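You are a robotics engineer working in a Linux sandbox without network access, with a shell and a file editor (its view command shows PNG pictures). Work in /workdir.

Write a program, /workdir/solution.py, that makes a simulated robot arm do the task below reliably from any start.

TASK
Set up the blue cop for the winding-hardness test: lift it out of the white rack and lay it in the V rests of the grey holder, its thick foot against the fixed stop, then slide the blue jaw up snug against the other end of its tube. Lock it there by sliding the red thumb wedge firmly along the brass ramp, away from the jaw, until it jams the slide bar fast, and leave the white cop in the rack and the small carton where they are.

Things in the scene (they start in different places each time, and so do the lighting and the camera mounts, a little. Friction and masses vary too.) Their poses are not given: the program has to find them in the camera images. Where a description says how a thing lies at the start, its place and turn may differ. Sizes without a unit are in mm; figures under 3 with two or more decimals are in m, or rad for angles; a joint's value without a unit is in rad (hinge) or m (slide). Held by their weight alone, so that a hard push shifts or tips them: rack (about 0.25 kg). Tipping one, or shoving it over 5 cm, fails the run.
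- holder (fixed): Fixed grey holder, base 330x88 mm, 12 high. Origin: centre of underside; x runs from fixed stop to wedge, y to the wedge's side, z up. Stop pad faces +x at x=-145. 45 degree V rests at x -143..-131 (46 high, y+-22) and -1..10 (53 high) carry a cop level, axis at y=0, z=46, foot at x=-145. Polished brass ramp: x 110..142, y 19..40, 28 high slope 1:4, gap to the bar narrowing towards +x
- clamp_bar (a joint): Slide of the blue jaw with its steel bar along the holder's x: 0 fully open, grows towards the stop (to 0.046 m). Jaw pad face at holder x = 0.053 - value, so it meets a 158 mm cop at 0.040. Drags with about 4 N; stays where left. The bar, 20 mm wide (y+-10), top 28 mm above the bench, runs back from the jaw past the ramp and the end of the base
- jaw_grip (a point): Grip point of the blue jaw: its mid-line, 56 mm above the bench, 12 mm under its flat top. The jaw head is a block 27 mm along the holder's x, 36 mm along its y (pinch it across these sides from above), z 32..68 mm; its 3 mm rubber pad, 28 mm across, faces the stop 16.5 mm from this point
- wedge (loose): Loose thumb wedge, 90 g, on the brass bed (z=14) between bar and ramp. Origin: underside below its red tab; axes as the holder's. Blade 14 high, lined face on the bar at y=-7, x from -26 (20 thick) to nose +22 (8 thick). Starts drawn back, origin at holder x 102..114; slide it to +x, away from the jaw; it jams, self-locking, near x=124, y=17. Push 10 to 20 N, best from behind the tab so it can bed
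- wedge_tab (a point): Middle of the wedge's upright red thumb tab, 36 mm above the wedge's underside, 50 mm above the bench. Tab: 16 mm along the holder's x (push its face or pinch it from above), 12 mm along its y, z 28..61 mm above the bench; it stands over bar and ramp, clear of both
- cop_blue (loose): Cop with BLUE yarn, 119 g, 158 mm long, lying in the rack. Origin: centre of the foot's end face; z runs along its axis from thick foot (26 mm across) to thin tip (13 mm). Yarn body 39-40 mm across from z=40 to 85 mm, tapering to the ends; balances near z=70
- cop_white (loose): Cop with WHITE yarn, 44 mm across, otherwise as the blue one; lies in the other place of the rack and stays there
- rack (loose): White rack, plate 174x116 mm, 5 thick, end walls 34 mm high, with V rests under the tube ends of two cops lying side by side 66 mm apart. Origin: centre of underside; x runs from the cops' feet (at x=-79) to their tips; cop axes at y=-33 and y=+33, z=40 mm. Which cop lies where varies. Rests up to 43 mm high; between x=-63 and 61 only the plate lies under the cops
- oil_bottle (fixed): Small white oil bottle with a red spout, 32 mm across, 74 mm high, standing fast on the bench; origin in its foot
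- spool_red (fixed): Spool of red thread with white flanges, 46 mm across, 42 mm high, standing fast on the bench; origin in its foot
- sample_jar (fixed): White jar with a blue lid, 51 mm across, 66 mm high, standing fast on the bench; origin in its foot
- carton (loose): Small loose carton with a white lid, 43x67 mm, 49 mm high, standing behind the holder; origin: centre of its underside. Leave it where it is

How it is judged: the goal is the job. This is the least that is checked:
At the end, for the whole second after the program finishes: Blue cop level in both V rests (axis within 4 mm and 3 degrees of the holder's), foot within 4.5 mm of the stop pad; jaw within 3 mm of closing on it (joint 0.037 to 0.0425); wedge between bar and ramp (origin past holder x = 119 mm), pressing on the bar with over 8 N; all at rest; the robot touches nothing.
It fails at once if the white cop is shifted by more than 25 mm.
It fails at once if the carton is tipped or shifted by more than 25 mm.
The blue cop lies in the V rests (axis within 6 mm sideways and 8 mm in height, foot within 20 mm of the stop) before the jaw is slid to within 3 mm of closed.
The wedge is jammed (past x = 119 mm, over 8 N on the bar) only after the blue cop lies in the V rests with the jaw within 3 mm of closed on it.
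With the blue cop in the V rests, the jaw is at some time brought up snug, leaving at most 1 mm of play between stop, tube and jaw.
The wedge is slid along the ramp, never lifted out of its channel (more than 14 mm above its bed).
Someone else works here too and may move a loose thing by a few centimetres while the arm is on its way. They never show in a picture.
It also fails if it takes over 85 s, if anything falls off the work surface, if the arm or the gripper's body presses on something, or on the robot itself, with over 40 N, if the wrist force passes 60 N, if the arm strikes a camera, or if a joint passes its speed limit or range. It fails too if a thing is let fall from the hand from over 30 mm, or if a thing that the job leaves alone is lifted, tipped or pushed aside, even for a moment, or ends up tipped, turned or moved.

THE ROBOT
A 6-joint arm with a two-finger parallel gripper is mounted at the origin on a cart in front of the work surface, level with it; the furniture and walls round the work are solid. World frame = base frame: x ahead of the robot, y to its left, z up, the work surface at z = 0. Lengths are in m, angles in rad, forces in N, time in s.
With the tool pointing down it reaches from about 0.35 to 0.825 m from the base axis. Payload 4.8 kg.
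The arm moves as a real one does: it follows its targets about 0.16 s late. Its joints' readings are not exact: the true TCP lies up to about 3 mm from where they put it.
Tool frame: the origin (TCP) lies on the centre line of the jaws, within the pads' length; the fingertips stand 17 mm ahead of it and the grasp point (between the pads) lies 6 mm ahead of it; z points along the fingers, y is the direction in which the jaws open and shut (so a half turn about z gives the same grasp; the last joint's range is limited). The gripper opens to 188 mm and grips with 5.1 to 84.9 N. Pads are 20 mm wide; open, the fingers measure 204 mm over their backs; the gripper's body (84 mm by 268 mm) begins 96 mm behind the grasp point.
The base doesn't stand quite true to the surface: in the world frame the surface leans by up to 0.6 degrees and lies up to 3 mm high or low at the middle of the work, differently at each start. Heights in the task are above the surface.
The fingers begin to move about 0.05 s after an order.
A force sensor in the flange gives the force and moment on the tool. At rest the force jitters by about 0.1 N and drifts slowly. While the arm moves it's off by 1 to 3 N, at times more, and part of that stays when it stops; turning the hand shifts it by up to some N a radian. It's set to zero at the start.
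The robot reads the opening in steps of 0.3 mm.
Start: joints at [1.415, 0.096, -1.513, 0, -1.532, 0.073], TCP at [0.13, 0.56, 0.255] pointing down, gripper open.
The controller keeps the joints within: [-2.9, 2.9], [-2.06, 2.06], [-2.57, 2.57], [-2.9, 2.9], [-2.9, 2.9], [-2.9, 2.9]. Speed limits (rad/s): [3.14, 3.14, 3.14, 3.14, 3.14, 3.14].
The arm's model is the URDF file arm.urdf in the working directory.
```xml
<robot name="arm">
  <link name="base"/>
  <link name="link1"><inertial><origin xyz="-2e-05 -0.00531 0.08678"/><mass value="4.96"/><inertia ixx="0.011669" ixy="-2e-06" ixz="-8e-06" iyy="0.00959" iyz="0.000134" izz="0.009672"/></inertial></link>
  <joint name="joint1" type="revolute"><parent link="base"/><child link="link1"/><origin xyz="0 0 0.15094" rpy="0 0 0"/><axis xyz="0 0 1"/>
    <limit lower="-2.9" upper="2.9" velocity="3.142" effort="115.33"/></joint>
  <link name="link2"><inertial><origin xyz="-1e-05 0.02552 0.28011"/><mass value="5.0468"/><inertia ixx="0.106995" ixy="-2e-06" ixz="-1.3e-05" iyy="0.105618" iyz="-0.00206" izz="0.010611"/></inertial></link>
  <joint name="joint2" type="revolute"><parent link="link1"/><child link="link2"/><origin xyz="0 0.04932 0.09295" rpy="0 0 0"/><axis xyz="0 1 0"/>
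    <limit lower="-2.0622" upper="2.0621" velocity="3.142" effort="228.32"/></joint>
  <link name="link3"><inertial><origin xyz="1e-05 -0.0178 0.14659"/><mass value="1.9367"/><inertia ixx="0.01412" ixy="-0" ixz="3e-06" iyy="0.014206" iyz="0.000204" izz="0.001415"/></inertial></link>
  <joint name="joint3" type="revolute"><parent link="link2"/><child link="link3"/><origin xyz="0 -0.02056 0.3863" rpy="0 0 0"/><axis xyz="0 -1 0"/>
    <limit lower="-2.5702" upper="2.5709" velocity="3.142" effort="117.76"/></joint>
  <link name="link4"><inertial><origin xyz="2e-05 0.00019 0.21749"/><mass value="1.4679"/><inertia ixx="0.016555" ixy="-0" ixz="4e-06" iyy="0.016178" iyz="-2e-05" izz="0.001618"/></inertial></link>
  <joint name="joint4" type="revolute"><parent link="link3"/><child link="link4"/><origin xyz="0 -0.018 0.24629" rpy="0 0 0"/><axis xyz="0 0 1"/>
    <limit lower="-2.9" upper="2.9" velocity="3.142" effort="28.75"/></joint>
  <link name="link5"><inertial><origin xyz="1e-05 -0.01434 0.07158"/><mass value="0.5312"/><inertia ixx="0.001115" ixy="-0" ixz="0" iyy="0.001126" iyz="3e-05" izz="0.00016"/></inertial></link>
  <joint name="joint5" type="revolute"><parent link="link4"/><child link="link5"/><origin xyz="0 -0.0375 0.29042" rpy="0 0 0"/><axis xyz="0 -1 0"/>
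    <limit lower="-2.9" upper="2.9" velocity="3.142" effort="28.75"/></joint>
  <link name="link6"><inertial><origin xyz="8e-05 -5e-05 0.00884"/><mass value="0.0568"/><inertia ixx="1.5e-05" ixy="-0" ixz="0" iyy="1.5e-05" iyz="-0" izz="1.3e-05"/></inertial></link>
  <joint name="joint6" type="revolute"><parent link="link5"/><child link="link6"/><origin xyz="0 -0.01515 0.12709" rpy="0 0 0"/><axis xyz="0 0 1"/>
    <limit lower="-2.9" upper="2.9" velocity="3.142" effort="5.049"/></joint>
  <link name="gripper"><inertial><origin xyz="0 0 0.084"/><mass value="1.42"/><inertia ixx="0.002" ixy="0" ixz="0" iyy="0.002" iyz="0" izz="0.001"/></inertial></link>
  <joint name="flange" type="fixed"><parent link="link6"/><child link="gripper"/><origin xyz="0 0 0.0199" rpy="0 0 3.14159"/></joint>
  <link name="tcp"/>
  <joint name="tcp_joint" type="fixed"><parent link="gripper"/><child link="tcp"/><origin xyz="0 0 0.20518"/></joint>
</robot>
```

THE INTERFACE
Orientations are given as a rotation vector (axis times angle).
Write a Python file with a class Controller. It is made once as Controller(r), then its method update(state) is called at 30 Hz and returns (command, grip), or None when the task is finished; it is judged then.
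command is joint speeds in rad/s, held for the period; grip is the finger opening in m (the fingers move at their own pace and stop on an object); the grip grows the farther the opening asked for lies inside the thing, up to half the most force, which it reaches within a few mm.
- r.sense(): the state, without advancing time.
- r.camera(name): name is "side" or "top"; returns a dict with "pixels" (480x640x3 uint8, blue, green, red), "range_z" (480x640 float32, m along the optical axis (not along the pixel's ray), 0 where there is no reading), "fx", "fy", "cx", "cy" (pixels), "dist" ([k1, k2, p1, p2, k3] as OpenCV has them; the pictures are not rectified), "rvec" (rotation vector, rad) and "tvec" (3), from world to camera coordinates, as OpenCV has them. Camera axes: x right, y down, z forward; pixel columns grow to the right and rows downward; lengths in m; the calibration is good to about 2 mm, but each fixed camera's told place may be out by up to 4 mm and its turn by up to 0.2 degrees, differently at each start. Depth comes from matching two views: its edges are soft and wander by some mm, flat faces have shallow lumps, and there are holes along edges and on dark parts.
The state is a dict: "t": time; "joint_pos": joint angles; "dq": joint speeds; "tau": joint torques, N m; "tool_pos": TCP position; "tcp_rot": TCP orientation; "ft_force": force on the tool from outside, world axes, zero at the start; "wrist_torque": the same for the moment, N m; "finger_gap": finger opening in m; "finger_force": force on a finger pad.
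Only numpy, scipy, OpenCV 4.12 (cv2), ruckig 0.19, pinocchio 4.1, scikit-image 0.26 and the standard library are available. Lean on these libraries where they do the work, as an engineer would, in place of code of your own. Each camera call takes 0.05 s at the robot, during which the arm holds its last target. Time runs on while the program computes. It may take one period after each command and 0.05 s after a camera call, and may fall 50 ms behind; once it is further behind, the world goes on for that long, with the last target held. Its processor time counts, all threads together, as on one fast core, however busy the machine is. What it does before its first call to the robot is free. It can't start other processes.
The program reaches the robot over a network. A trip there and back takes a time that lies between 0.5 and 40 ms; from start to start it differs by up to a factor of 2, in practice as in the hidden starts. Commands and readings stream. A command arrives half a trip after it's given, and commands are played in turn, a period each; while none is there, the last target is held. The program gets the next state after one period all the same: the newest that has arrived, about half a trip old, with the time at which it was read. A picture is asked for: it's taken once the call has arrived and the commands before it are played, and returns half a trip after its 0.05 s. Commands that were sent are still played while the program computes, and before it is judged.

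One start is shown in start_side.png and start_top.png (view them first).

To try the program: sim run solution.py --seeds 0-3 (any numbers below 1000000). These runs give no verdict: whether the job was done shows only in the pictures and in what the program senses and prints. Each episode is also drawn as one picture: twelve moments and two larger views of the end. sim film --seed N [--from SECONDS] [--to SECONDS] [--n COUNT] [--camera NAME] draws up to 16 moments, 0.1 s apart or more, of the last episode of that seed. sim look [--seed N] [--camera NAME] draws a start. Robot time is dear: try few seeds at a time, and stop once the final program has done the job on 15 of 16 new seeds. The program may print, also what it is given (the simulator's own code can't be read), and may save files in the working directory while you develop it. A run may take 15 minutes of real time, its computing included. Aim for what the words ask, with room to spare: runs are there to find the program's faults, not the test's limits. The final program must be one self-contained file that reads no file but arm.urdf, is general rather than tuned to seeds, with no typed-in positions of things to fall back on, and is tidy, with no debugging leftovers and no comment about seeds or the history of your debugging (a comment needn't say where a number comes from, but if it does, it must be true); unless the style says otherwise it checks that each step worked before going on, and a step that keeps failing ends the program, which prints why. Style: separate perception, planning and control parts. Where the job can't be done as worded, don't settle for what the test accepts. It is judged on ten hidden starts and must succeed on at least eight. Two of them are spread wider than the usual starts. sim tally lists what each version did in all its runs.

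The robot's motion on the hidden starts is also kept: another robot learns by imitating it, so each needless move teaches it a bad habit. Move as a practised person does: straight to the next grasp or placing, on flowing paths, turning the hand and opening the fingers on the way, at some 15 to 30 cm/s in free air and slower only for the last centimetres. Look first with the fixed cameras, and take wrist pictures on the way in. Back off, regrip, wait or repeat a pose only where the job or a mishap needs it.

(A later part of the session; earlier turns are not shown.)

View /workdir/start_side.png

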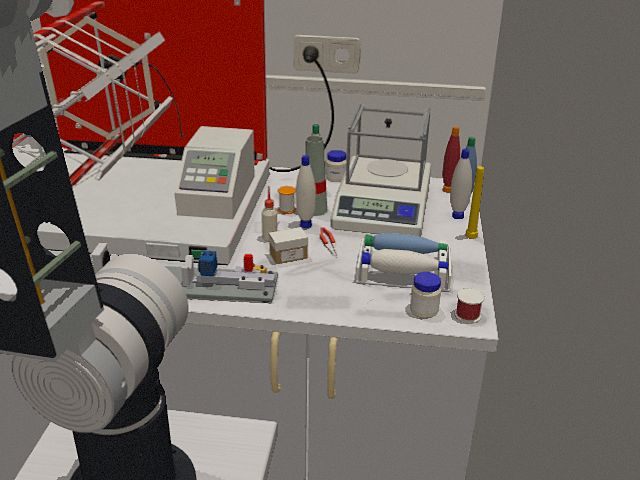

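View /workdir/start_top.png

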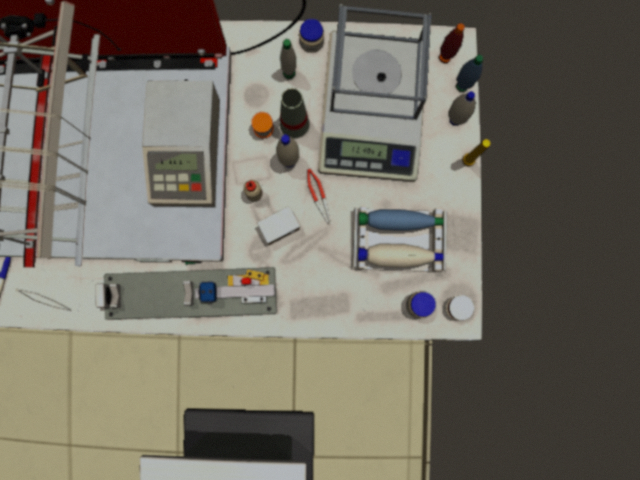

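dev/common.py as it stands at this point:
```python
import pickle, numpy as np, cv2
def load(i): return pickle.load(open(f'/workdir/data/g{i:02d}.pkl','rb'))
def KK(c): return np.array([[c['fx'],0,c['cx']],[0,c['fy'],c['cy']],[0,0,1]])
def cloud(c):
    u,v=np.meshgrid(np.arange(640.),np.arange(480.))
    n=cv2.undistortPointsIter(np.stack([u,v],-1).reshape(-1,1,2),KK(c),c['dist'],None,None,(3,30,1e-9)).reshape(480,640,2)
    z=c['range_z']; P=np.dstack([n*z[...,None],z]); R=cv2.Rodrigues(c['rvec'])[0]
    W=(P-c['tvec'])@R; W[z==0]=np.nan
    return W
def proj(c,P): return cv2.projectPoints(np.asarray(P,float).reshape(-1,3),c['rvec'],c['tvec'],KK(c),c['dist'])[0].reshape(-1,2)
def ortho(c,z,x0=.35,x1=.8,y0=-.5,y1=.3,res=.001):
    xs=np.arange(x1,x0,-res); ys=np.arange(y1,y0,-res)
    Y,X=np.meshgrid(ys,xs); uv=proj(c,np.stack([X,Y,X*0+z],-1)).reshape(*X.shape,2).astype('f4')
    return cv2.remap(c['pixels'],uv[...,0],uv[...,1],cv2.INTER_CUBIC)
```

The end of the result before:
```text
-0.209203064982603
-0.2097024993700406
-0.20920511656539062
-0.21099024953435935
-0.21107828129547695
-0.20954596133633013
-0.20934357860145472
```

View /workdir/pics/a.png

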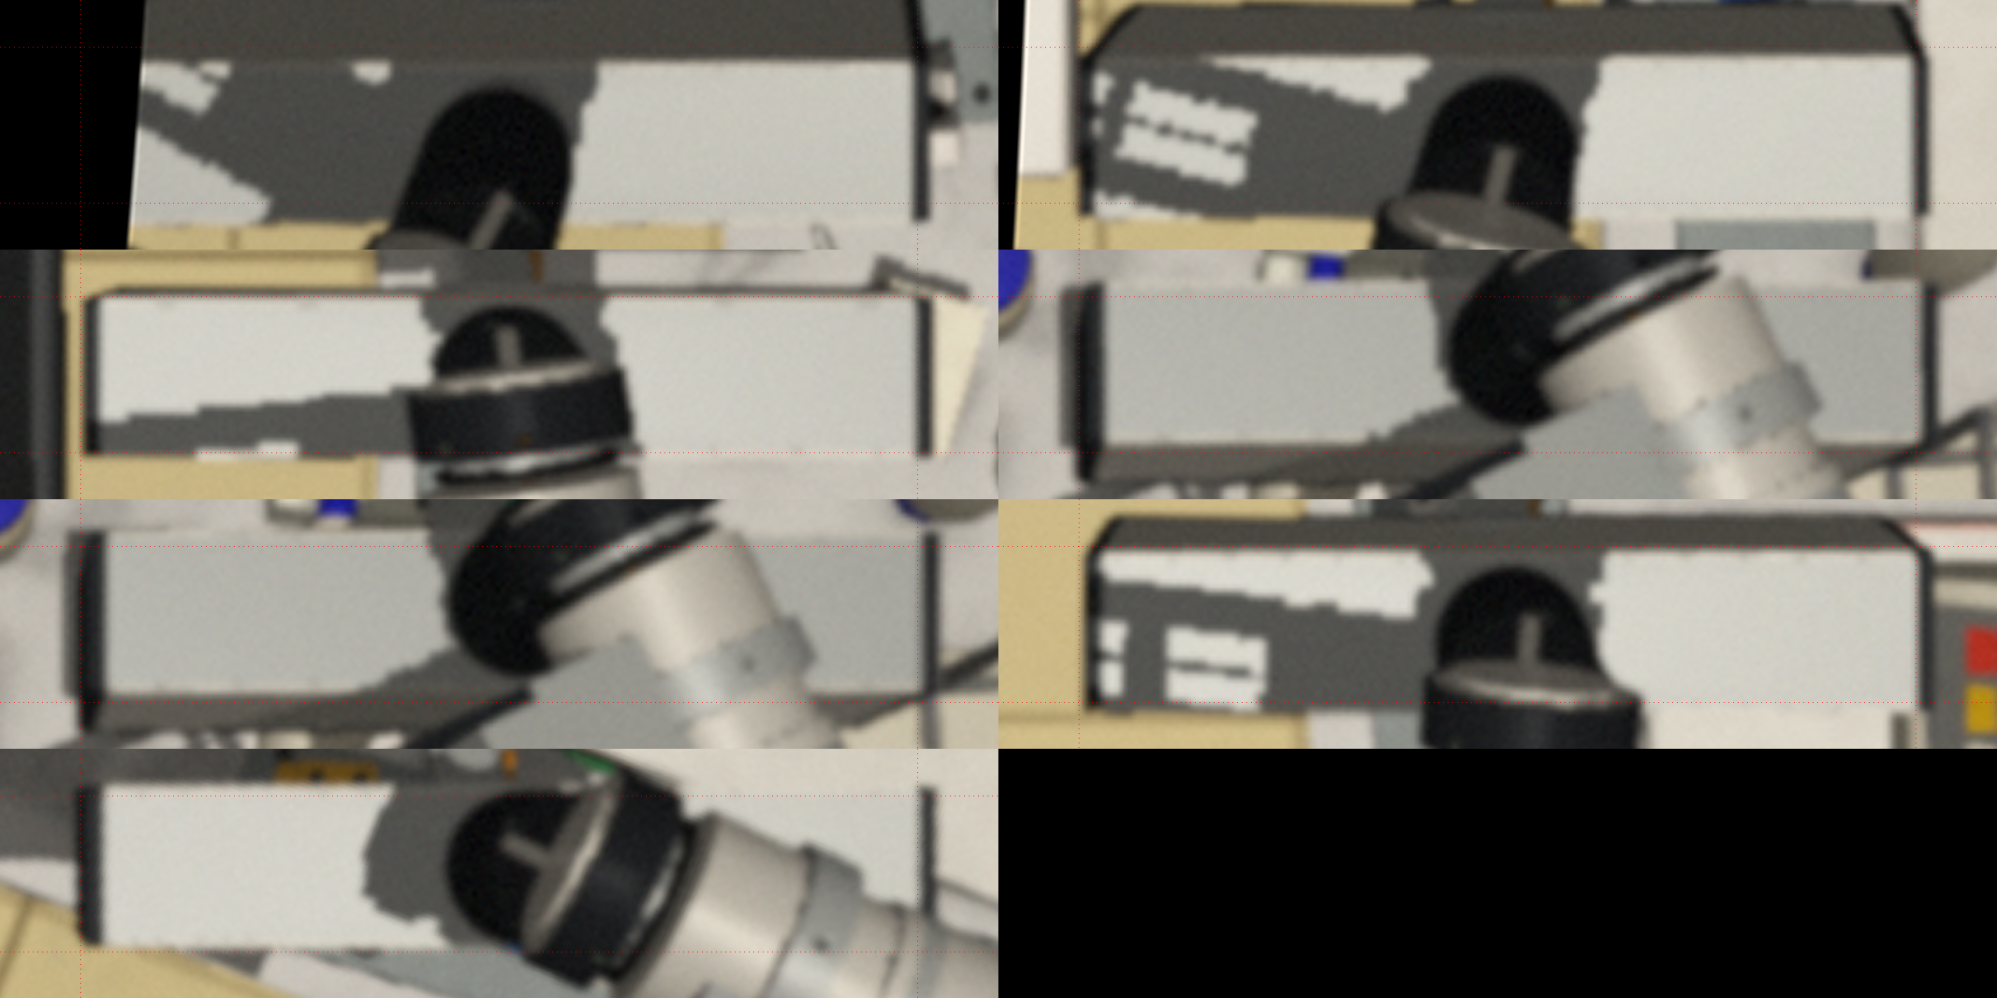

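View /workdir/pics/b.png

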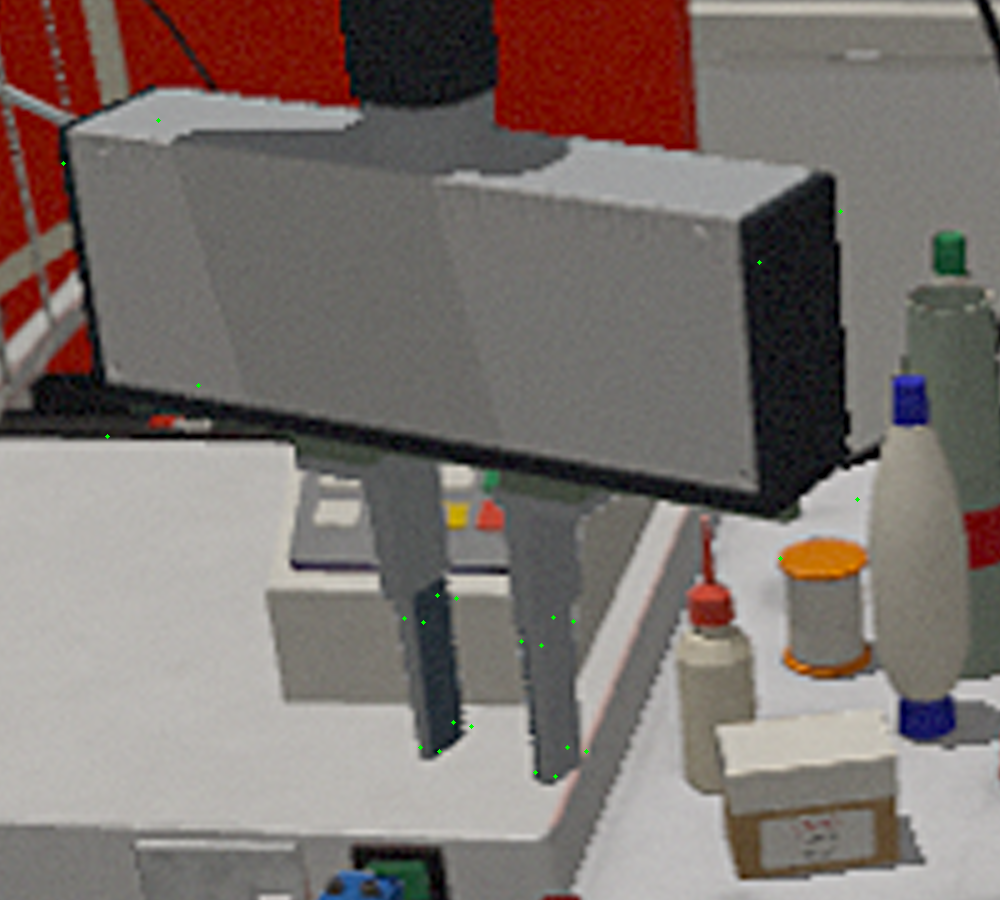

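```bash
cd /workdir/dev; cat > c1.py <<'E'
from common import *
rows=[]
for k,sl in(('top',(slice(160,350),slice(150,500))),('side',(slice(170,330),slice(150,500)))):
  ims=[]
  for i in (0,6,11,15,17,18,20,23):
    im=cv2.GaussianBlur(load(i)[k]['pixels'].astype('f4'),(0,0),.7)[sl]; b,g,r=cv2.split(im); s=im.max(2)+15
    f=np.dstack([(b-np.maximum(r,g))/s,(g-np.maximum(r,b))/s,(r-np.maximum(g,b))/s])
    ims.append(np.clip(f*500,0,255))
    print(k,i,f.reshape(-1,3).max(0).round(2))
  rows+= [np.hstack(ims[:4]),np.hstack(ims[4:])]
cv2.imwrite('../pics/a.png',cv2.resize(np.vstack(rows).astype('u1'),None,fx=1.4,fy=1.4))
log,pics=pickle.load(open('../data/probe.pkl','rb'))
t=np.array([l[0]['t'] for l in log]); qm=np.array([l[0]['joint_pos'] for l in log]); qc=np.array([l[1] for l in log])
np.set_printoptions(suppress=True,linewidth=150)
for i in (0,74,150,212,245,325,388): print(i,((qm[i]-qc[i])*1e3).round(2))
for lag in(.15,.17,.19,.21,.23):
    e=np.array([qm[:75,j]-np.interp(t[:75]-lag,t[:75],qc[:75,j]) for j in range(6)]).T; print(lag,(e.std(0)*1e3).round(2))
E
python c1.py
```

View /workdir/pics/a.png

```text
top 0 [0.73 0.41 0.83]
top 6 [0.63 0.32 0.67]
top 11 [0.74 0.41 0.83]
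top 15 [0.62 0.35 0.65]
top 17 [0.58 0.39 0.72]
top 18 [0.72 0.42 0.82]
top 20 [0.71 0.4  0.84]
top 23 [0.71 0.43 0.85]
side 0 [0.7  0.36 0.87]
side 6 [0.75 0.34 0.87]
side 11 [0.6  0.28 0.6 ]
side 15 [0.74 0.41 0.91]
side 17 [0.74 0.38 0.89]
side 18 [0.69 0.35 0.87]
side 20 [0.7  0.34 0.87]
side 23 [0.71 0.39 0.89]
0 [-2.81 -3.15 -2.92  4.63  3.6  -3.28]
74 [ 0.53 -2.22  0.37 -5.39 -4.37 -0.64]
150 [ 0.88 -0.19 -0.02 -4.32 -4.18 -0.27]
212 [-1.2  -0.24  0.02 -5.97 -3.53 -0.41]
245 [ 0.8  -0.2   0.37 -4.39 -4.15 -0.42]
325 [ 0.24 -0.01  0.13 -3.97 -4.62 -0.11]
388 [ 0.25 -0.04  0.12 -4.71 -4.63 -0.63]
0.15 [14.41 10.25 10.01  2.54  3.32 15.01]
0.17 [7.73 5.37 5.63 2.54 3.08 7.48]
0.19 [2.24 2.16 3.03 2.54 2.91 4.77]
0.21 [ 6.66  5.77  5.8   2.54  2.85 11.32]
0.23 [13.33 10.71 10.24  2.54  2.92 19.29]
```

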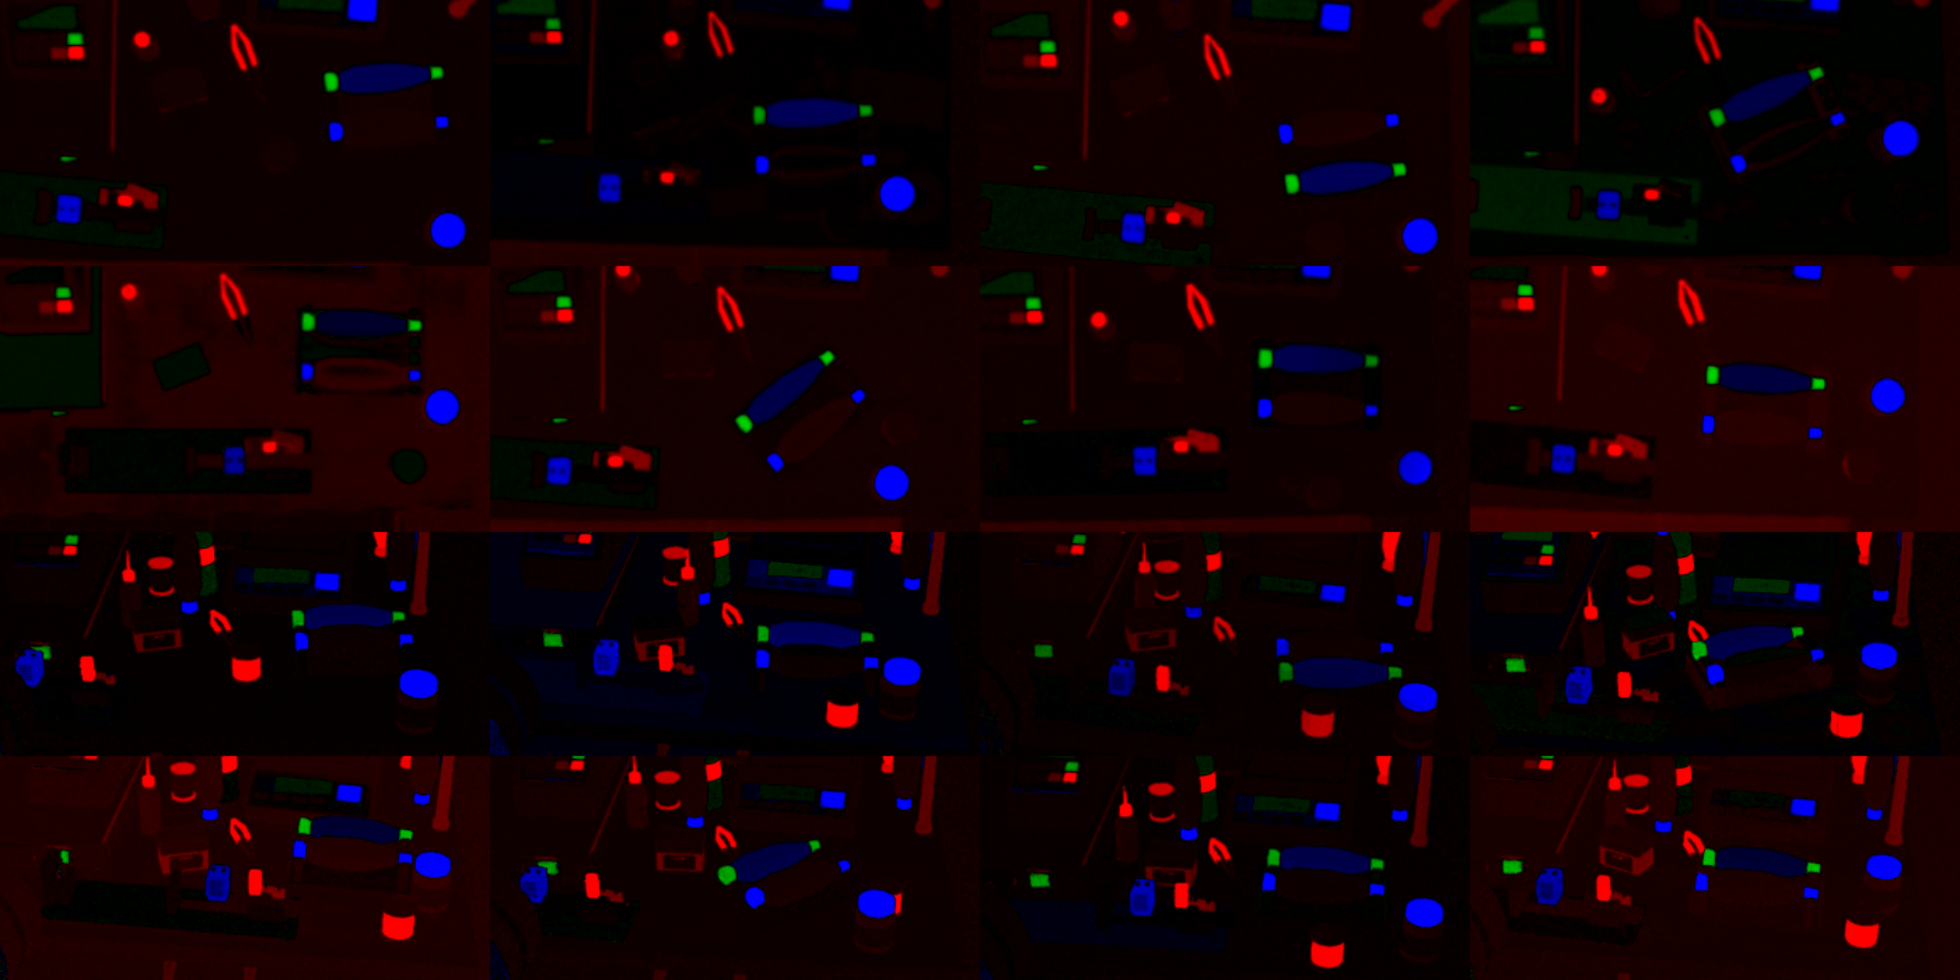

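```bash
cd /workdir; cat > solution.py <<'E'
"""Clamp the blue cop in the hardness-test holder.

Perception finds the bench, the holder and the cop in the fixed cameras' pictures, and ties the top
camera to the arm by finding the gripper in it. Planning lays flowing paths that keep clear of what
the camera saw. Control follows them and finishes every contact by feel.
Lengths are in m, angles in rad, forces in N. A hand pose is (x, y, z, yaw, tilt): the grasp point,
the heading of the tool's x axis, and the hand's turn about that axis away from straight down.
"""
from collections import deque
from dataclasses import dataclass, replace
from itertools import combinations, product

import cv2
import numpy as np
import pinocchio as pin
from scipy import ndimage
from scipy.interpolate import BSpline
from scipy.optimize import least_squares

DT = 1 / 30
UP = np.array([0.0, 0.0, 1.0])

# The cop, measured from its foot.
COP_LENGTH = 0.158
COP_THICKNESS = 0.0395
COP_BALANCE = 0.069
COP_BARE_ENDS = (0.007, 0.151)  # middles of the two bare, green ends of its tube
RACK_AXIS_Z = 0.040

# The holder, in its own frame.
STOP_X = -0.145
SEAT_Z = 0.046
JAW_WIDTH = 0.036
JAW_HALF_LENGTH = 0.0135
JAW_MID_Z = 0.050
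JAW_OPEN_X = 0.0695  # middle of the jaw head, fully open
JAW_PAD = 0.0165  # from there to the pad's face
JAW_SNUG_X = STOP_X + COP_LENGTH + JAW_PAD
TAB_HALF_LENGTH = 0.008
TAB_MID_Z = 0.048
WEDGE_JAM_X, WEDGE_Y = 0.124, 0.017
SCREWS = np.array([[-151, -34, 14], [-151, 34, 14], [151, -34, 14], [151, 34, 14],
                   [109, -15.3, 30], [139, -15.3, 30], [119, 32, 30], [136.5, 27.7, 30]]) / 1000

# The hand, in the tool frame.
GRASP_AHEAD = 0.006
PAD_HALF_WIDTH = 0.010
BODY_TOP_Z = -0.205
BODY_FACE = (0.025, 0.130)  # half sizes of the body's light top face, between its black end caps
BODY_CENTRE, BODY_HALF = np.array([0, 0, -0.1475]), np.array([0.059, 0.134, 0.0575])


class StepFailed(Exception):
    """A step of the job did not work; the message says why."""


def wrap(angle):
    return (angle + np.pi) % (2 * np.pi) - np.pi


@dataclass
class Frame:
    """A level frame: its origin and the heading of its x axis."""
    origin: np.ndarray
    heading: float

    @property
    def axes(self):
        return pin.utils.rotate("z", self.heading)

    def world(self, points):
        return self.origin + np.asarray(points) @ self.axes.T

    def local(self, points):
        return (np.asarray(points) - self.origin) @ self.axes

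    def shifted(self, offset):
        return replace(self, origin=self.origin + offset)


@dataclass
class Holder(Frame):
    """The holder's frame, with the places of the jaw head and of the wedge's tab along its x."""
    jaw_x: float
    tab_x: float


# ------------------------------------------------------------------------------------- perception

class View:
    """One picture with its camera's geometry."""

    def __init__(self, shot):
        self.pixels, self.depth = shot["pixels"], shot["range_z"]
        self.matrix = np.array([[shot["fx"], 0, shot["cx"]], [0, shot["fy"], shot["cy"]], [0, 0, 1]])
        self.dist, self.rvec, self.tvec = (np.asarray(shot[k], float) for k in ("dist", "rvec", "tvec"))
        self.rotation = cv2.Rodrigues(self.rvec)[0]
        self.centre = -self.rotation.T @ self.tvec

    def project(self, points):
        uv = cv2.projectPoints(points.reshape(-1, 3), self.rvec, self.tvec, self.matrix, self.dist)[0]
        return uv.reshape(points.shape[:-1] + (2,))

    def sample(self, image, points, order=1):
        """Values of an image where the world points appear."""
        uv = self.project(points)
        return ndimage.map_coordinates(image, [uv[..., 1], uv[..., 0]], order=order, mode="nearest")

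    def rays(self, uv):
        """World directions through pixels, scaled to unit depth."""
        flat = cv2.undistortPointsIter(np.asarray(uv, float).reshape(-1, 1, 2), self.matrix, self.dist,
                                       None, None, (cv2.TERM_CRITERIA_COUNT, 10, 0)).reshape(-1, 2)
        return np.c_[flat, np.ones(len(flat))] @ self.rotation

    def cloud(self, stride):
        v, u = np.nonzero(self.depth[::stride, ::stride])
        u, v = u * stride, v * stride
        return self.centre + self.rays(np.c_[u, v]) * self.depth[v, u, None]

    def log_grey(self):
        return np.log(cv2.cvtColor(self.pixels, cv2.COLOR_BGR2GRAY).astype(np.float32) + 20)


class Bench:
    """The work surface as one camera sees it: its plane, and its colour as a white reference."""

    def __init__(self, view, cloud):
        reach = np.hypot(cloud[:, 0], cloud[:, 1])
        points = cloud[(np.abs(cloud[:, 2]) < 0.02) & (reach > 0.35) & (reach < 0.85)]
        if len(points) < 200:
            raise StepFailed("the bench is not in view")
        design = np.c_[points[:, :2], np.ones(len(points))]
        self.plane = np.array([0, 0, np.median(points[:, 2])])
        for band in (0.008, 0.006, 0.005, 0.004):
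            on = np.abs(design @ self.plane - points[:, 2]) < band
            self.plane = np.linalg.lstsq(design[on], points[on, 2], rcond=None)[0]
        u, v = np.round(view.project(points[on][::10])).astype(int).T
        white = np.median(view.pixels[v, u], axis=0)
        self.balance = (white.mean() / white).astype(np.float32)

    def height(self, point):
        return point[..., :2] @ self.plane[:2] + self.plane[2]

    def locate(self, view, uv, height):
        """World points of pixels that show something at a known height above the bench."""
        rays = view.rays(uv)
        drop = self.height(view.centre) + height - view.centre[2]
        return view.centre + rays * (drop / (rays[:, 2] - rays[:, :2] @ self.plane[:2]))[:, None]

    def tints(self, view):
        """Maps of how blue, how green and how red each pixel is, whatever its brightness."""
        b, g, r = cv2.split(cv2.transform(cv2.blur(view.pixels, (3, 3)).astype(np.float32),
                                          np.diag(self.balance)))
        scale = 1 / (np.maximum(np.maximum(b, g), r) + 15)
        return (b - np.maximum(g, r)) * scale, (g - np.maximum(b, r)) * scale, (r - np.maximum(b, g)) * scale


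def find_blobs(view, bench, tint, threshold, height, areas):
    """(position, pixel count) of each tinted patch that lies about the given height above the bench."""
    _, labels, stats, _ = cv2.connectedComponentsWithStats((tint > threshold).astype(np.uint8))
    blobs = []
    for label, (u0, v0, width, rows, area) in enumerate(stats):
        if label == 0 or not areas[0] <= area <= areas[1]:
            continue
        v, u = np.nonzero(labels[v0:v0 + rows, u0:u0 + width] == label)
        u, v = u + u0, v + v0
        uv = np.average(np.c_[u, v], axis=0, weights=np.minimum(tint[v, u] - threshold, threshold / 2))
        point = bench.locate(view, uv, height)[0]
        depths = view.depth[v, u][view.depth[v, u] > 0]
        if len(depths) and abs(view.centre[2] + view.rays(uv)[0, 2] * np.median(depths) - point[2]) > 0.04:
            continue
        blobs.append((point, area))
    return blobs


def find_cop(view, bench):
    """Frame of the blue cop (origin at its balance point, x towards the tip), or None if not seen."""
    blue, green, _ = bench.tints(view)
    ends = find_blobs(view, bench, green, 0.14, RACK_AXIS_Z + 0.002, (8, 250))
    span = COP_BARE_ENDS[1] - COP_BARE_ENDS[0]
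    for (foot, _), (tip, _) in combinations(sorted(ends, key=lambda end: -end[1]), 2):
        length = np.linalg.norm(tip - foot)
        if abs(length - span) > 0.012:
            continue
        yarn = np.linspace(foot, tip, 22)[3:-3] + 0.008 * UP
        if np.mean(view.sample(blue, yarn) > 0.06) > 0.5:
            axis = (tip - foot) / length
            origin = (foot + tip) / 2 + axis * (COP_BALANCE - np.mean(COP_BARE_ENDS))
            origin[2] = bench.height(origin) + RACK_AXIS_Z
            return Frame(origin, np.arctan2(axis[1], axis[0]))
    return None


def find_holder(view, bench):
    """The holder: guessed from a blue jaw with a red tab near it, then fitted to its dark screws."""
    blue, _, red = bench.tints(view)
    grey = view.log_grey()
    spots = np.clip(cv2.GaussianBlur(grey, (0, 0), 2.4) - cv2.GaussianBlur(grey, (0, 0), 1.0), -0.2, 0.2)
    jaws = find_blobs(view, bench, blue, 0.2, JAW_MID_Z, (120, 520))
    tabs = find_blobs(view, bench, red, 0.45, TAB_MID_Z, (20, 160))
    guesses = []
    for (jaw, _), (tab, _) in product(jaws, tabs):
        apart = tab[:2] - jaw[:2]
        if not 0.028 < np.linalg.norm(apart) < 0.105:
            continue
        rough = np.arctan2(apart[1], apart[0]) - np.arcsin(WEDGE_Y / np.linalg.norm(apart))
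        shifts = np.array(list(product(np.arange(0.018, JAW_OPEN_X + 0.005, 0.0015), (-0.0015, 0, 0.0015), [0])))
        for heading in rough + np.radians(np.arange(-9, 9, 0.4)):
            about_jaw = Frame(np.r_[jaw[:2], bench.height(jaw)], heading)
            scores = view.sample(spots, about_jaw.world(SCREWS - shifts[:, None])).sum(axis=1)
            guesses.append((scores.max(), about_jaw.world(-shifts[scores.argmax()]), heading, jaw, tab))
    if not guesses:
        raise StepFailed("the holder's blue jaw and red tab are not in view")
    _, origin, heading, jaw, tab = max(guesses, key=lambda guess: guess[0])

    window = np.array(list(product(np.arange(-0.004, 0.0041, 0.0005), repeat=2)))
    around = Frame(origin, heading).world(SCREWS[:, None] + np.c_[window, np.zeros(len(window))])
    around[..., 2] = bench.height(around) + SCREWS[:, None, 2]
    darkness = view.sample(spots, around)
    weights = np.maximum(darkness - 0.6 * darkness.max(axis=1, keepdims=True), 1e-9)
    seen = (around * weights[..., None]).sum(axis=1) / weights.sum(axis=1)[:, None]
    fit = least_squares(lambda p: (Frame(np.r_[p[:2], 0], p[2]).world(SCREWS) - seen)[:, :2].ravel(),
                        np.r_[origin[:2], heading], loss="soft_l1", f_scale=0.0005)
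    matched = (np.hypot(*fit.fun.reshape(-1, 2).T) < 0.0018) & (darkness.max(axis=1) > 0.03)
    if matched.sum() < 6:
        raise StepFailed("the holder's screws do not match its model")
    frame = Frame(np.r_[fit.x[:2], bench.height(fit.x)], fit.x[2])
    return Holder(frame.origin, frame.heading, frame.local(jaw)[0], frame.local(tab)[0])


def find_hand_offset(view, tool):
    """What to add to a point seen by this camera to get it in the arm's coordinates, or None.

    The top face of the gripper's body is looked for round where the joints' readings put it.
    """
    def on_face(x, y):
        x, y = np.broadcast_arrays(x, y)
        return np.stack([x, y, np.full(x.shape, BODY_TOP_Z)], axis=-1) @ tool.rotation.T + tool.translation

    def excess_depth(points):
        depth = view.sample(view.depth, points, order=0)
        return np.where(depth > 0, depth - (points @ view.rotation[2] + view.tvec[2]), np.nan)

    half_width, half_length = BODY_FACE
    along = np.outer((-1, 1), np.linspace(0.06, 0.115, 12)).ravel()
    across = np.linspace(-0.014, 0.014, 9)
    excess = excess_depth(on_face(across[2:-2, None], along))
    excess = excess[np.abs(excess) < 0.02]
    if len(excess) < 20:
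        return None
    rise = np.median(excess) * view.rotation[2, 2] * UP

    grey = view.log_grey()
    shifts = np.arange(-0.014, 0.01401, 0.0005)

    def edge_steps(points, outward):
        """Fall in brightness across an edge, for each shift of it; zero where the arm hides it."""
        points = points + rise
        fall = view.sample(grey, points - 0.0012 * outward) - view.sample(grey, points + 0.0012 * outward)
        hidden = np.any(excess_depth(points) < -0.04, axis=0)
        return np.where(hidden, 0, fall)

    def peak(scores):
        best = np.clip(np.argmax(scores), 3, len(shifts) - 4)
        near = slice(best - 3, best + 4)
        return np.average(shifts[near], weights=scores[near] - scores[near].min() + 1e-9), scores[best]

    x_axis, y_axis = tool.rotation.T[:2]
    ends = sum(edge_steps(on_face(across, s * half_length + shifts[:, None]), s * y_axis) for s in (-1, 1))
    sides = sum(np.tanh(np.abs(edge_steps(on_face(s * half_width + shifts[:, None], along), x_axis)) / 0.3)
                for s in (-1, 1))
    (dy, end_contrast), (dx, side_contrast) = peak(ends.mean(axis=1)), peak(sides.mean(axis=1))
    if end_contrast < 0.2 or side_contrast < 0.25:
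        return None
    return -(dx * x_axis + dy * y_axis + rise)


# --------------------------------------------------------------------------------------- planning

def hand_rotation(yaw, tilt):
    return pin.utils.rotate("z", yaw) @ pin.utils.rotate("x", np.pi + tilt)


class Kinematics:
    JOINT_LIMITS = np.array([2.9, 2.06, 2.57, 2.9, 2.9, 2.9])

    def __init__(self):
        self.model = pin.buildModelFromUrdf("arm.urdf")
        self.data = self.model.createData()
        self.tcp = self.model.getFrameId("tcp")

    def tool(self, q):
        pin.framesForwardKinematics(self.model, self.data, q)
        return self.data.oMf[self.tcp].copy()

    def pose(self, q):
        tool = self.tool(q)
        x, y, z = tool.rotation.T
        return np.r_[tool.translation + GRASP_AHEAD * z, np.arctan2(x[1], x[0]), np.arcsin(-y[2])]

    def solve(self, pose, q):
        """Joint angles for a hand pose, starting from nearby ones."""
        rotation = hand_rotation(*pose[3:])
        position = pose[:3] - GRASP_AHEAD * rotation[:, 2]
        for _ in range(20):
            tool = self.tool(q)
            error = np.r_[position - tool.translation, pin.log3(rotation @ tool.rotation.T)]
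            if np.abs(error).max() < 1e-6:
                break
            jacobian = pin.computeFrameJacobian(self.model, self.data, q, self.tcp, pin.LOCAL_WORLD_ALIGNED)
            q = q + np.clip(np.linalg.solve(jacobian, error), -0.3, 0.3)
        return q

    def wrist_balls(self, q):
        """Centres and radii of balls that fill the wrist's column and its sideways motor."""
        flange = self.tool(q).act(np.array([0, 0, BODY_TOP_Z]))
        joint = self.data.oMi[5]
        column = np.linspace(flange, joint.act(np.array([0, -0.015, 0])), 5)
        motor = [joint.act(np.array([0, y, 0])) for y in np.linspace(-0.01, 0.11, 6)]
        return np.r_[column, motor], np.r_[[0.032] * 5, [0.045] * 6]


class Path:
    """A smooth curve that rounds off the corners of a chain of hand poses."""
    METRIC = np.array([1, 1, 1, 0.15, 0.15])  # a turn counts as the travel of the gripper's ends
    SPEED_UP, SLOW_DOWN, CORNERING = 0.6, 0.35, 0.7  # m/s^2

    def __init__(self, poses):
        self.corners = np.array(poses)
        knots = np.r_[0, 0, np.linspace(0, 1, len(poses) - 1), 1, 1]
        self.poses = BSpline(knots, self.corners, 2)(np.linspace(0, 1, 200))
        self.arc = np.r_[0, np.cumsum(np.linalg.norm(np.diff(self.poses * self.METRIC, axis=0), axis=1))]

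    def at(self, arc):
        return np.stack([np.interp(arc, self.arc, column) for column in self.poses.T], axis=-1)

    def timed(self, cruise, start_speed=0.0, end_speed=0.0):
        """The poses along the path, one for each control period."""
        arc, step = np.linspace(0, self.arc[-1], 150, retstep=True)
        bend = np.linalg.norm(np.diff(self.at(arc) * self.METRIC, 2, axis=0), axis=1) / step ** 2
        squared = np.minimum(cruise ** 2, self.CORNERING / np.maximum(np.pad(bend, 1, "edge"), 1e-6))
        squared[0], squared[-1] = start_speed ** 2, end_speed ** 2
        for i in range(len(arc) - 2, 0, -1):
            squared[i] = min(squared[i], squared[i + 1] + 2 * self.SLOW_DOWN * step)
        for i in range(1, len(arc)):
            change = 2 * self.SPEED_UP * step
            squared[i] = np.clip(squared[i], squared[i - 1] - 2 * change, squared[i - 1] + change)
        speed = np.sqrt(squared)
        times = np.r_[0, np.cumsum(2 * step / (speed[1:] + speed[:-1]))]
        return self.at(np.interp(np.linspace(0, times[-1], max(round(times[-1] / DT), 1) + 1)[1:], times, arc))


def raised(pose, height):
    return pose + np.array([0, 0, height, 0, 0])


class Planner:
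    """Chooses hand poses and paths, keeping the gripper's body and the wrist clear of tall things."""
    CLEARANCE = 0.035
    LEAST_CLEARANCE = 0.008
    TRAVEL_HEIGHT = 0.105  # above a grasp; a carried cop then passes over everything small

    def __init__(self, kinematics, cloud):
        self.kinematics = kinematics
        tall = cloud[(cloud[:, 2] > 0.09) & (cloud[:, 2] < 0.7) & (np.hypot(*cloud[:, :2].T) > 0.3)]
        _, first, count = np.unique(np.round(tall / 0.012).astype(int) @ (1, 1 << 10, 1 << 20),
                                    return_index=True, return_counts=True)
        self.obstacles = tall[first[count > 1]]

    def clearance(self, poses, q):
        """Least distance to an obstacle over the poses; negative if a joint would near its limit."""
        least = np.inf
        for pose in poses:
            q = self.kinematics.solve(pose, q)
            if np.any(np.abs(q) > Kinematics.JOINT_LIMITS - 0.05):
                return -1.0
            tool = self.kinematics.tool(q)
            near = self.obstacles[np.abs(self.obstacles[:, :2] - pose[:2]).max(axis=1) < 0.22]
            if len(near):
                outside = np.abs((near - tool.translation) @ tool.rotation - BODY_CENTRE) - BODY_HALF
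                centres, radii = self.kinematics.wrist_balls(q)
                least = min(least, np.linalg.norm(np.maximum(outside, 0), axis=1).min(),
                            (np.linalg.norm(near[:, None] - centres, axis=2) - radii).min())
        return least

    def first_clear(self, paths, q, what):
        """The first path that is well clear or, failing that, the clearest."""
        tried = []
        for path in paths:
            clearance = self.clearance(path.at(np.linspace(0, path.arc[-1], 3 + int(path.arc[-1] / 0.04))), q)
            if clearance >= self.CLEARANCE:
                return path
            tried.append((clearance, path))
        best = max(clearance for clearance, _ in tried)
        if best < self.LEAST_CLEARANCE:
            raise StepFailed(f"no clear way {what}")
        return next(path for clearance, path in tried if clearance > max(best - 0.004, self.LEAST_CLEARANCE))

    def grasp(self, cop, yaw_near):
        """The pose that grasps the cop, taking the half turn that is nearer a given yaw."""
        return np.r_[cop.origin, yaw_near + wrap(2 * (cop.heading - yaw_near)) / 2, 0]

    def descent(self, grasp):
        return [raised(grasp, self.TRAVEL_HEIGHT), raised(grasp, 0.012), grasp]

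    def reach(self, start, q, cop):
        """From rest to the grasp on the cop, bowing towards the robot as far as tall things ask."""
        def paths():
            nearest = self.grasp(cop, start[3])
            other = self.grasp(cop, nearest[3] - np.pi * np.sign(nearest[3] - start[3]))
            for grasp, bow in product((nearest, other), (0, 0.02, 0.04, 0.06)):
                descent = self.descent(grasp)
                middle, late = (start + descent[0]) / 2, (start + 5 * descent[0]) / 6
                middle[:2] *= 1 - bow / np.linalg.norm(middle[:2])
                late[3] = grasp[3]
                yield Path([start, middle, late, *descent])
        return self.first_clear(paths(), q, "to the cop")

    def redirect(self, pose, velocity, grasp):
        """From a pose under way to a corrected grasp."""
        over, *rest = self.descent(grasp)
        lead = pose + velocity * 0.15
        if pose[2] < over[2] and np.linalg.norm(pose[:2] - grasp[:2]) < 0.1:
            over[2] = max(lead[2], grasp[2] + 0.07)
        return Path([pose, lead, over, *rest])

    def carry(self, start, q, cop, holder):
        """From the rack to just over the V rests, leaning the hand back if the wrist needs room."""
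        play = holder.jaw_x - JAW_SNUG_X
        above_seat = holder.world([STOP_X + min(play / 2, 0.005) + COP_BALANCE, 0, SEAT_Z + 0.005])
        yaw = start[3] + wrap(holder.heading - cop.heading)
        backwards = np.sign(above_seat @ hand_rotation(yaw, 0)[:, 1])

        def paths():
            for tilt in np.radians([0, 4, 8, 12]):
                end = np.r_[above_seat, yaw, -backwards * tilt]
                up, over = raised(start, self.TRAVEL_HEIGHT), raised(end, self.TRAVEL_HEIGHT - 0.01)
                yield Path([start, raised(start, 0.01), up, (3 * up + over) / 4, (up + 3 * over) / 4,
                            over, raised(end, 0.01), end])
        return self.first_clear(paths(), q, "to the holder")

    def to_jaw(self, start, q, holder):
        """Up off the cop, over the V rest and down astride the jaw head."""
        end = np.r_[holder.world([holder.jaw_x, 0, JAW_MID_Z + 0.003]), start[3], 0]
        up = start.copy()
        up[:3] -= 0.05 * hand_rotation(*start[3:])[:, 2]
        return self.first_clear([Path([start, up, raised(end, 0.052), raised(end, 0.008), end])], q, "to the jaw")

    def to_tab(self, start, holder):
        """Back off the jaw head and across to just behind the wedge's tab."""
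        behind = holder.tab_x - TAB_HALF_LENGTH - PAD_HALF_WIDTH - 0.003
        clear = JAW_SNUG_X + JAW_HALF_LENGTH + PAD_HALF_WIDTH + 0.004
        points = [(clear, 0, TAB_MID_Z), (behind - 0.012, WEDGE_Y, TAB_MID_Z), (behind, WEDGE_Y, TAB_MID_Z)]
        return Path([start, *(np.r_[holder.world(point), start[3:]] for point in points)])

    def withdraw(self, start, holder):
        """Off the tab and up."""
        back = start - np.r_[0.008 * holder.axes[:, 0], 0, 0]
        return Path([start, back, raised(back, 0.07)])


# ---------------------------------------------------------------------------------------- control

class Arm:
    """Turns hand poses into joint speeds. Its motions are generators that yield once a period."""
    LAG = 0.2
    MAX_JOINT_SPEED = 2.5
    BUMP = 20.0

    def __init__(self, kinematics, state):
        self.kinematics = kinematics
        self.q = np.array(state["joint_pos"])
        self.sent = self.q.copy()
        self.trim = np.zeros(6)
        self.target = kinematics.pose(self.q)
        self.velocity = np.zeros(5)
        self.grip = state["finger_gap"]
        self.history = deque([(state["t"], self.q)], maxlen=20)
        self.forces = deque(maxlen=5)
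        self.zero = np.zeros(3)
        self.read(state)

    def read(self, state):
        self.state = state
        self.position = self.kinematics.pose(np.asarray(state["joint_pos"]))[:3]
        self.gap = state["finger_gap"]
        self.forces.append(np.asarray(state["ft_force"]))

    @property
    def force(self):
        return self.forces[-1] - self.zero

    def tare(self):
        self.zero = np.mean(self.forces, axis=0)

    def step(self, pose, free=False):
        """Joint speeds towards a pose. In free air, the servo's standing error is trimmed out."""
        if free:
            times, angles = map(np.array, zip(*self.history))
            due = np.array([np.interp(self.state["t"] - self.LAG, times, joint) for joint in angles.T])
            slow = np.exp(-(np.ptp(angles[-8:], axis=0) / 0.025) ** 2)
            self.trim = np.clip(self.trim + 0.06 * slow * (due - self.state["joint_pos"]), -0.015, 0.015)
        self.velocity, self.target = (pose - self.target) / DT, pose
        self.q = self.kinematics.solve(pose, self.q)
        self.history.append((self.state["t"], self.q))
        speeds = np.clip((self.q + self.trim - self.sent) / DT, -self.MAX_JOINT_SPEED, self.MAX_JOINT_SPEED)
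        self.sent = self.sent + speeds * DT
        return speeds

    def glide(self, velocity):
        return self.step(self.target + np.r_[velocity, 0, 0] * DT)

    def move_fingers(self, gap, speed):
        self.grip += np.clip(gap - self.grip, -speed * DT, speed * DT)

    def follow(self, poses, until=lambda: False):
        """Follow poses through free air; returns those that were left when `until` came true."""
        for i, pose in enumerate(poses):
            if until():
                return poses[i:]
            if np.linalg.norm(self.forces[-1] - self.forces[0]) > self.BUMP:
                raise StepFailed("the hand bumped into something")
            yield self.step(pose, free=True)
        return poses[:0]

    def hold(self, seconds, until=lambda: False):
        for _ in range(round(seconds / DT)):
            if until():
                return
            yield self.step(self.target)

    def arrive(self, within):
        yield from self.hold(0.5, lambda: np.linalg.norm(self.position - self.target[:3]) < within)

    def pinch(self, width, squeeze):
        """Close gently on a thing; returns whether something of about its width is held."""
        for _ in range(30):
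            if self.grip <= width - squeeze and self.state["finger_force"] > 4:
                break
            self.move_fingers(width - squeeze, 0.07)
            yield self.step(self.target)
        return self.state["finger_force"] > 4 and abs(self.gap - width) < 0.003

    def press(self, direction, force, expected, overrun, cruise, creep, steer=lambda: 0.0):
        """Move along a direction until it is resisted with a force; returns whether that happened.

        The hand slows to `creep` shortly before `expected`, a distance from the present target, and
        gives up `overrun` beyond it. `steer` gives a velocity to add across the direction.
        """
        start = self.target[:3]
        speed = max(self.velocity[:3] @ direction, 0)
        while -self.force @ direction < force:
            left = expected - (self.target[:3] - start) @ direction
            if left < -overrun:
                return False
            braking = np.sqrt(creep ** 2 + 2 * 0.2 * max(left - 0.002, 0))
            speed = min(speed + 0.4 * DT, cruise, braking)
            yield self.glide(speed * direction + steer())
        return True

    def give(self, direction, force=0.0):
        """A velocity along a direction that brings the contact force along it towards a value."""
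        return direction * np.clip(0.0005 * (self.force @ direction - force), -0.006, 0.006)


class Controller:
    """Runs the steps of the job in turn and checks each one."""
    CRUISE = 0.28
    COP_OPENING = 0.057
    JAW_OPENING = 0.054
    TRIES = 3

    def __init__(self, robot):
        cv2.setNumThreads(1)
        self.robot = robot
        self.kinematics = Kinematics()
        self.arm = None
        self.offset = np.zeros(3)  # from the top camera's coordinates to the arm's
        self.job = self.run()

    def update(self, state):
        if self.arm is None:
            self.arm = Arm(self.kinematics, state)
        else:
            self.arm.read(state)
        try:
            return next(self.job), float(self.arm.grip)
        except StopIteration:
            print("Done: the cop is clamped and the wedge jammed.")
        except StepFailed as failure:
            print(f"Stopped: {failure}.")
        return None

    def run(self):
        self.survey()
        yield from self.pick_cop()
        yield from self.lay_cop()
        yield from self.close_jaw()
        yield from self.jam_wedge()

    def survey(self):
        """Find everything in the fixed cameras before moving."""
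        for tries_left in reversed(range(self.TRIES)):
            top, side = View(self.robot.camera("top")), View(self.robot.camera("side"))
            cloud = top.cloud(2)
            try:
                self.bench = Bench(top, cloud[::2])
                self.side_bench = Bench(side, side.cloud(4))
                self.holder = find_holder(top, self.bench)
                self.cop = find_cop(top, self.bench)
                if self.cop is None:
                    raise StepFailed("the blue cop is not in view")
                break
            except StepFailed:
                if not tries_left:
                    raise
        self.planner = Planner(self.kinematics, cloud)
        self.cop_pair = self.cop, find_cop(side, self.side_bench)

    def look_from_above(self):
        """Find the cop again, and the gripper to tie the camera to the arm."""
        before = self.arm.state
        view = View(self.robot.camera("top"))
        after = self.robot.sense()
        share = 1 - 0.05 / max(after["t"] - before["t"], 0.05)  # the picture is taken as the call begins
        q = before["joint_pos"] + share * (np.asarray(after["joint_pos"]) - before["joint_pos"])
        offset = find_hand_offset(view, self.kinematics.tool(q))
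        if offset is not None:
            self.offset = offset
        self.cop = find_cop(view, self.bench) or self.cop

    def cop_moved(self):
        """Check in the side camera, which the hand does not block, that the cop still lies as thought."""
        top_then, side_then = self.cop_pair
        side_now = find_cop(View(self.robot.camera("side")), self.side_bench)
        if side_then is None or side_now is None:
            return False
        cop = Frame(top_then.origin + side_now.origin - side_then.origin,
                    top_then.heading + wrap(2 * (side_now.heading - side_then.heading)) / 2)
        if np.linalg.norm(cop.origin - self.cop.origin) < 0.006 and abs(wrap(cop.heading - self.cop.heading)) < 0.1:
            return False
        self.cop = cop
        return True

    def redirect(self, yaw):
        arm = self.arm
        grasp = self.planner.grasp(self.cop.shifted(self.offset), yaw)
        speed = np.linalg.norm(arm.velocity * Path.METRIC)
        return self.planner.redirect(arm.target, arm.velocity, grasp).timed(self.CRUISE, speed)

    def pick_cop(self):
        arm = self.arm
        poses = self.planner.reach(arm.target, arm.q, self.cop).timed(self.CRUISE)
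        yaw = poses[-1, 3]
        arm.grip = self.COP_OPENING
        yield from arm.follow(poses, lambda: np.linalg.norm(arm.position[:2] - self.cop.origin[:2]) < 0.24)
        self.look_from_above()
        poses = yield from arm.follow(self.redirect(yaw), lambda: arm.target[2] < self.cop.origin[2] + 0.075)
        if self.cop_moved():
            poses = self.redirect(yaw)
        yield from arm.follow(poses)
        yield from arm.arrive(0.008)
        if not (yield from arm.pinch(COP_THICKNESS, 0.004)):
            raise StepFailed("the cop is not between the fingers")

    def lay_cop(self):
        arm, holder = self.arm, self.holder.shifted(self.offset)
        along = holder.axes[:, 0]
        yield from arm.follow(self.planner.carry(arm.target, arm.q, self.cop, holder).timed(self.CRUISE, 0, 0.015))
        if abs(arm.gap - COP_THICKNESS) > 0.003:
            raise StepFailed("the cop slipped out of the fingers")
        arm.tare()
        if not (yield from arm.press(-UP, 2.0, 0.005, 0.008, 0.015, 0.010)):
            raise StepFailed("the cop did not meet the V rests")
        if not (yield from arm.press(-along, 4.0, 0.005, 0.008, 0.015, 0.008, lambda: arm.give(UP, 1.0))):
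            raise StepFailed("the cop's foot did not meet the stop")
        arm.grip = self.JAW_OPENING
        yield from arm.hold(0.5, lambda: arm.gap > COP_THICKNESS + 0.005)

    def close_jaw(self):
        arm, holder = self.arm, self.holder.shifted(self.offset)
        along, across, _ = holder.axes.T
        yield from arm.follow(self.planner.to_jaw(arm.target, arm.q, holder).timed(self.CRUISE))
        yield from arm.arrive(0.004)
        arm.tare()
        if not (yield from arm.pinch(JAW_WIDTH, 0.002)):
            raise StepFailed("the jaw is not between the fingers")
        if not (yield from arm.press(-along, 10.0, holder.jaw_x - JAW_SNUG_X, 0.008, 0.05, 0.008,
                                     lambda: arm.give(across))):
            raise StepFailed("the jaw did not meet the cop")
        arm.grip = self.JAW_OPENING
        yield from arm.hold(0.5, lambda: arm.gap > JAW_WIDTH + 0.004)

    def jam_wedge(self):
        arm, holder = self.arm, self.holder.shifted(self.offset)
        along = holder.axes[:, 0]
        clear = JAW_SNUG_X + JAW_HALF_LENGTH + PAD_HALF_WIDTH
        poses = self.planner.to_tab(arm.target, holder).timed(0.07)
        poses = yield from arm.follow(poses, lambda: holder.local(arm.position)[0] > clear)
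        arm.grip = 0.0
        yield from arm.follow(poses)
        yield from arm.hold(0.5, lambda: arm.gap < 0.01)
        arm.tare()
        jam = WEDGE_JAM_X - TAB_HALF_LENGTH - PAD_HALF_WIDTH
        if not (yield from arm.press(along, 12.0, jam - holder.local(arm.target[:3])[0], 0.012, 0.04, 0.008)):
            raise StepFailed("the wedge did not jam")
        yield from arm.hold(0.3)
        yield from arm.follow(self.planner.withdraw(arm.target, holder).timed(0.2))
        yield from arm.arrive(0.003)
E
cat > dev/t1.py <<'E'
import sys,time,os; sys.path.insert(0,'/workdir'); os.chdir('/workdir')
from common import *
import solution as S
cv2.setNumThreads(1)
np.set_printoptions(suppress=True,linewidth=170,precision=1)
K=S.Kinematics(); ref=np.load('dev/poses.npy')
for i in range(24):
    d=load(i); t0=time.process_time(); top,side=S.View(d['top']),S.View(d['side']); cl=top.cloud(2); B=S.Bench(top,cl[::2]); B2=S.Bench(side,side.cloud(4)); t1=time.process_time()
    H=S.find_holder(top,B); t2=time.process_time(); c=S.find_cop(top,B); t3=time.process_time(); c2=S.find_cop(side,B2)
    v2=S.View(d['top2']); H2=S.find_holder(v2,B); c3=S.find_cop(v2,B)
    t4=time.process_time();P=S.Planner(K,cl); q=d['st']['joint_pos']; p=P.reach(K.pose(q),q,c); t5=time.process_time()
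    cl1=P.clearance(p.poses[::4],q)
    for x in p.poses[::4]: q=K.solve(x,q)
    t6=time.process_time();p2=P.carry(p.poses[-1],q,c,H); t7=time.process_time(); cl2=P.clearance(p2.poses[::4],q); q6=q[5]
    for x in p2.poses[::4]: q=K.solve(x,q)
    p3=P.to_jaw(p2.poses[-1],q,H); cl3=P.clearance(p3.poses[::4],q)
    print(i,'H',(H.origin[:2]-ref[i,:2])*1e3,'%.2f'%np.degrees(H.heading-ref[i,2]),'rep',(H2.origin-H.origin)[:2]*1e3,'jaw %.1f tab %.1f'%(69.5-H.jaw_x*1e3,H.tab_x*1e3),'z %.1f %.1f'%(B.height(c.origin)*1e3,B2.height(c.origin)*1e3),'cop %.0f'%np.degrees(c.heading),(c3.origin-c.origin)[:2]*1e3,'side',c2 and ((c2.origin-c.origin)[:2]*1e3,round(np.degrees(c2.heading-c.heading))),
      'clr',np.array([cl1,cl2,cl3])*1e3,'tilt %.0f q6 %.2f'%(np.degrees(p2.poses[-1,4]),q6),'ms',np.round(np.array([t1-t0,t2-t1,t3-t2,t5-t4,t7-t6])*1e3).astype(int))
log,pics=pickle.load(open('data/probe.pkl','rb'))
for p in pics[1:]:
    t0=time.process_time();o=S.find_hand_offset(S.View(p['top']),K.tool(p['st']['joint_pos'])); print(o if o is None else o*1e3,time.process_time()-t0)
E
cd dev; python t1.py | sed 's/array//g'
```

```text
Traceback (most recent call last):
  File "/workdir/dev/t1.py", line 8, in <module>
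    d=load(i); t0=time.process_time(); top,side=S.View(d['top']),S.View(d['side']); cl=top.cloud(2); B=S.Bench(top,cl[::2]); B2=S.Bench(side,side.cloud(4)); t1=time.process_time()
                                                                                                       ~~~~~~~^^^^^^^^^^^^^
  File "/workdir/solution.py", line 137, in __init__
    u, v = np.round(view.project(points[on][::10])).astype(int).T
                    ~~~~~~~~~~~~^^^^^^^^^^^^^^^^^^
  File "/workdir/solution.py", line 101, in project
    uv = cv2.projectPoints(points.reshape(-1, 3), self.rvec, self.tvec, self.matrix, self.dist)[0]
         ~~~~~~~~~~~~~~~~~^^^^^^^^^^^^^^^^^^^^^^^^^^^^^^^^^^^^^^^^^^^^^^^^^^^^^^^^^^^^^^^^^^^^^
cv2.error: OpenCV(4.12.0) /io/opencv/modules/calib3d/src/calibration_base.cpp:1490: error: (-215:Assertion failed) npoints >= 0 && (depth == CV_32F || depth == CV_64F) in function 'projectPoints'
```

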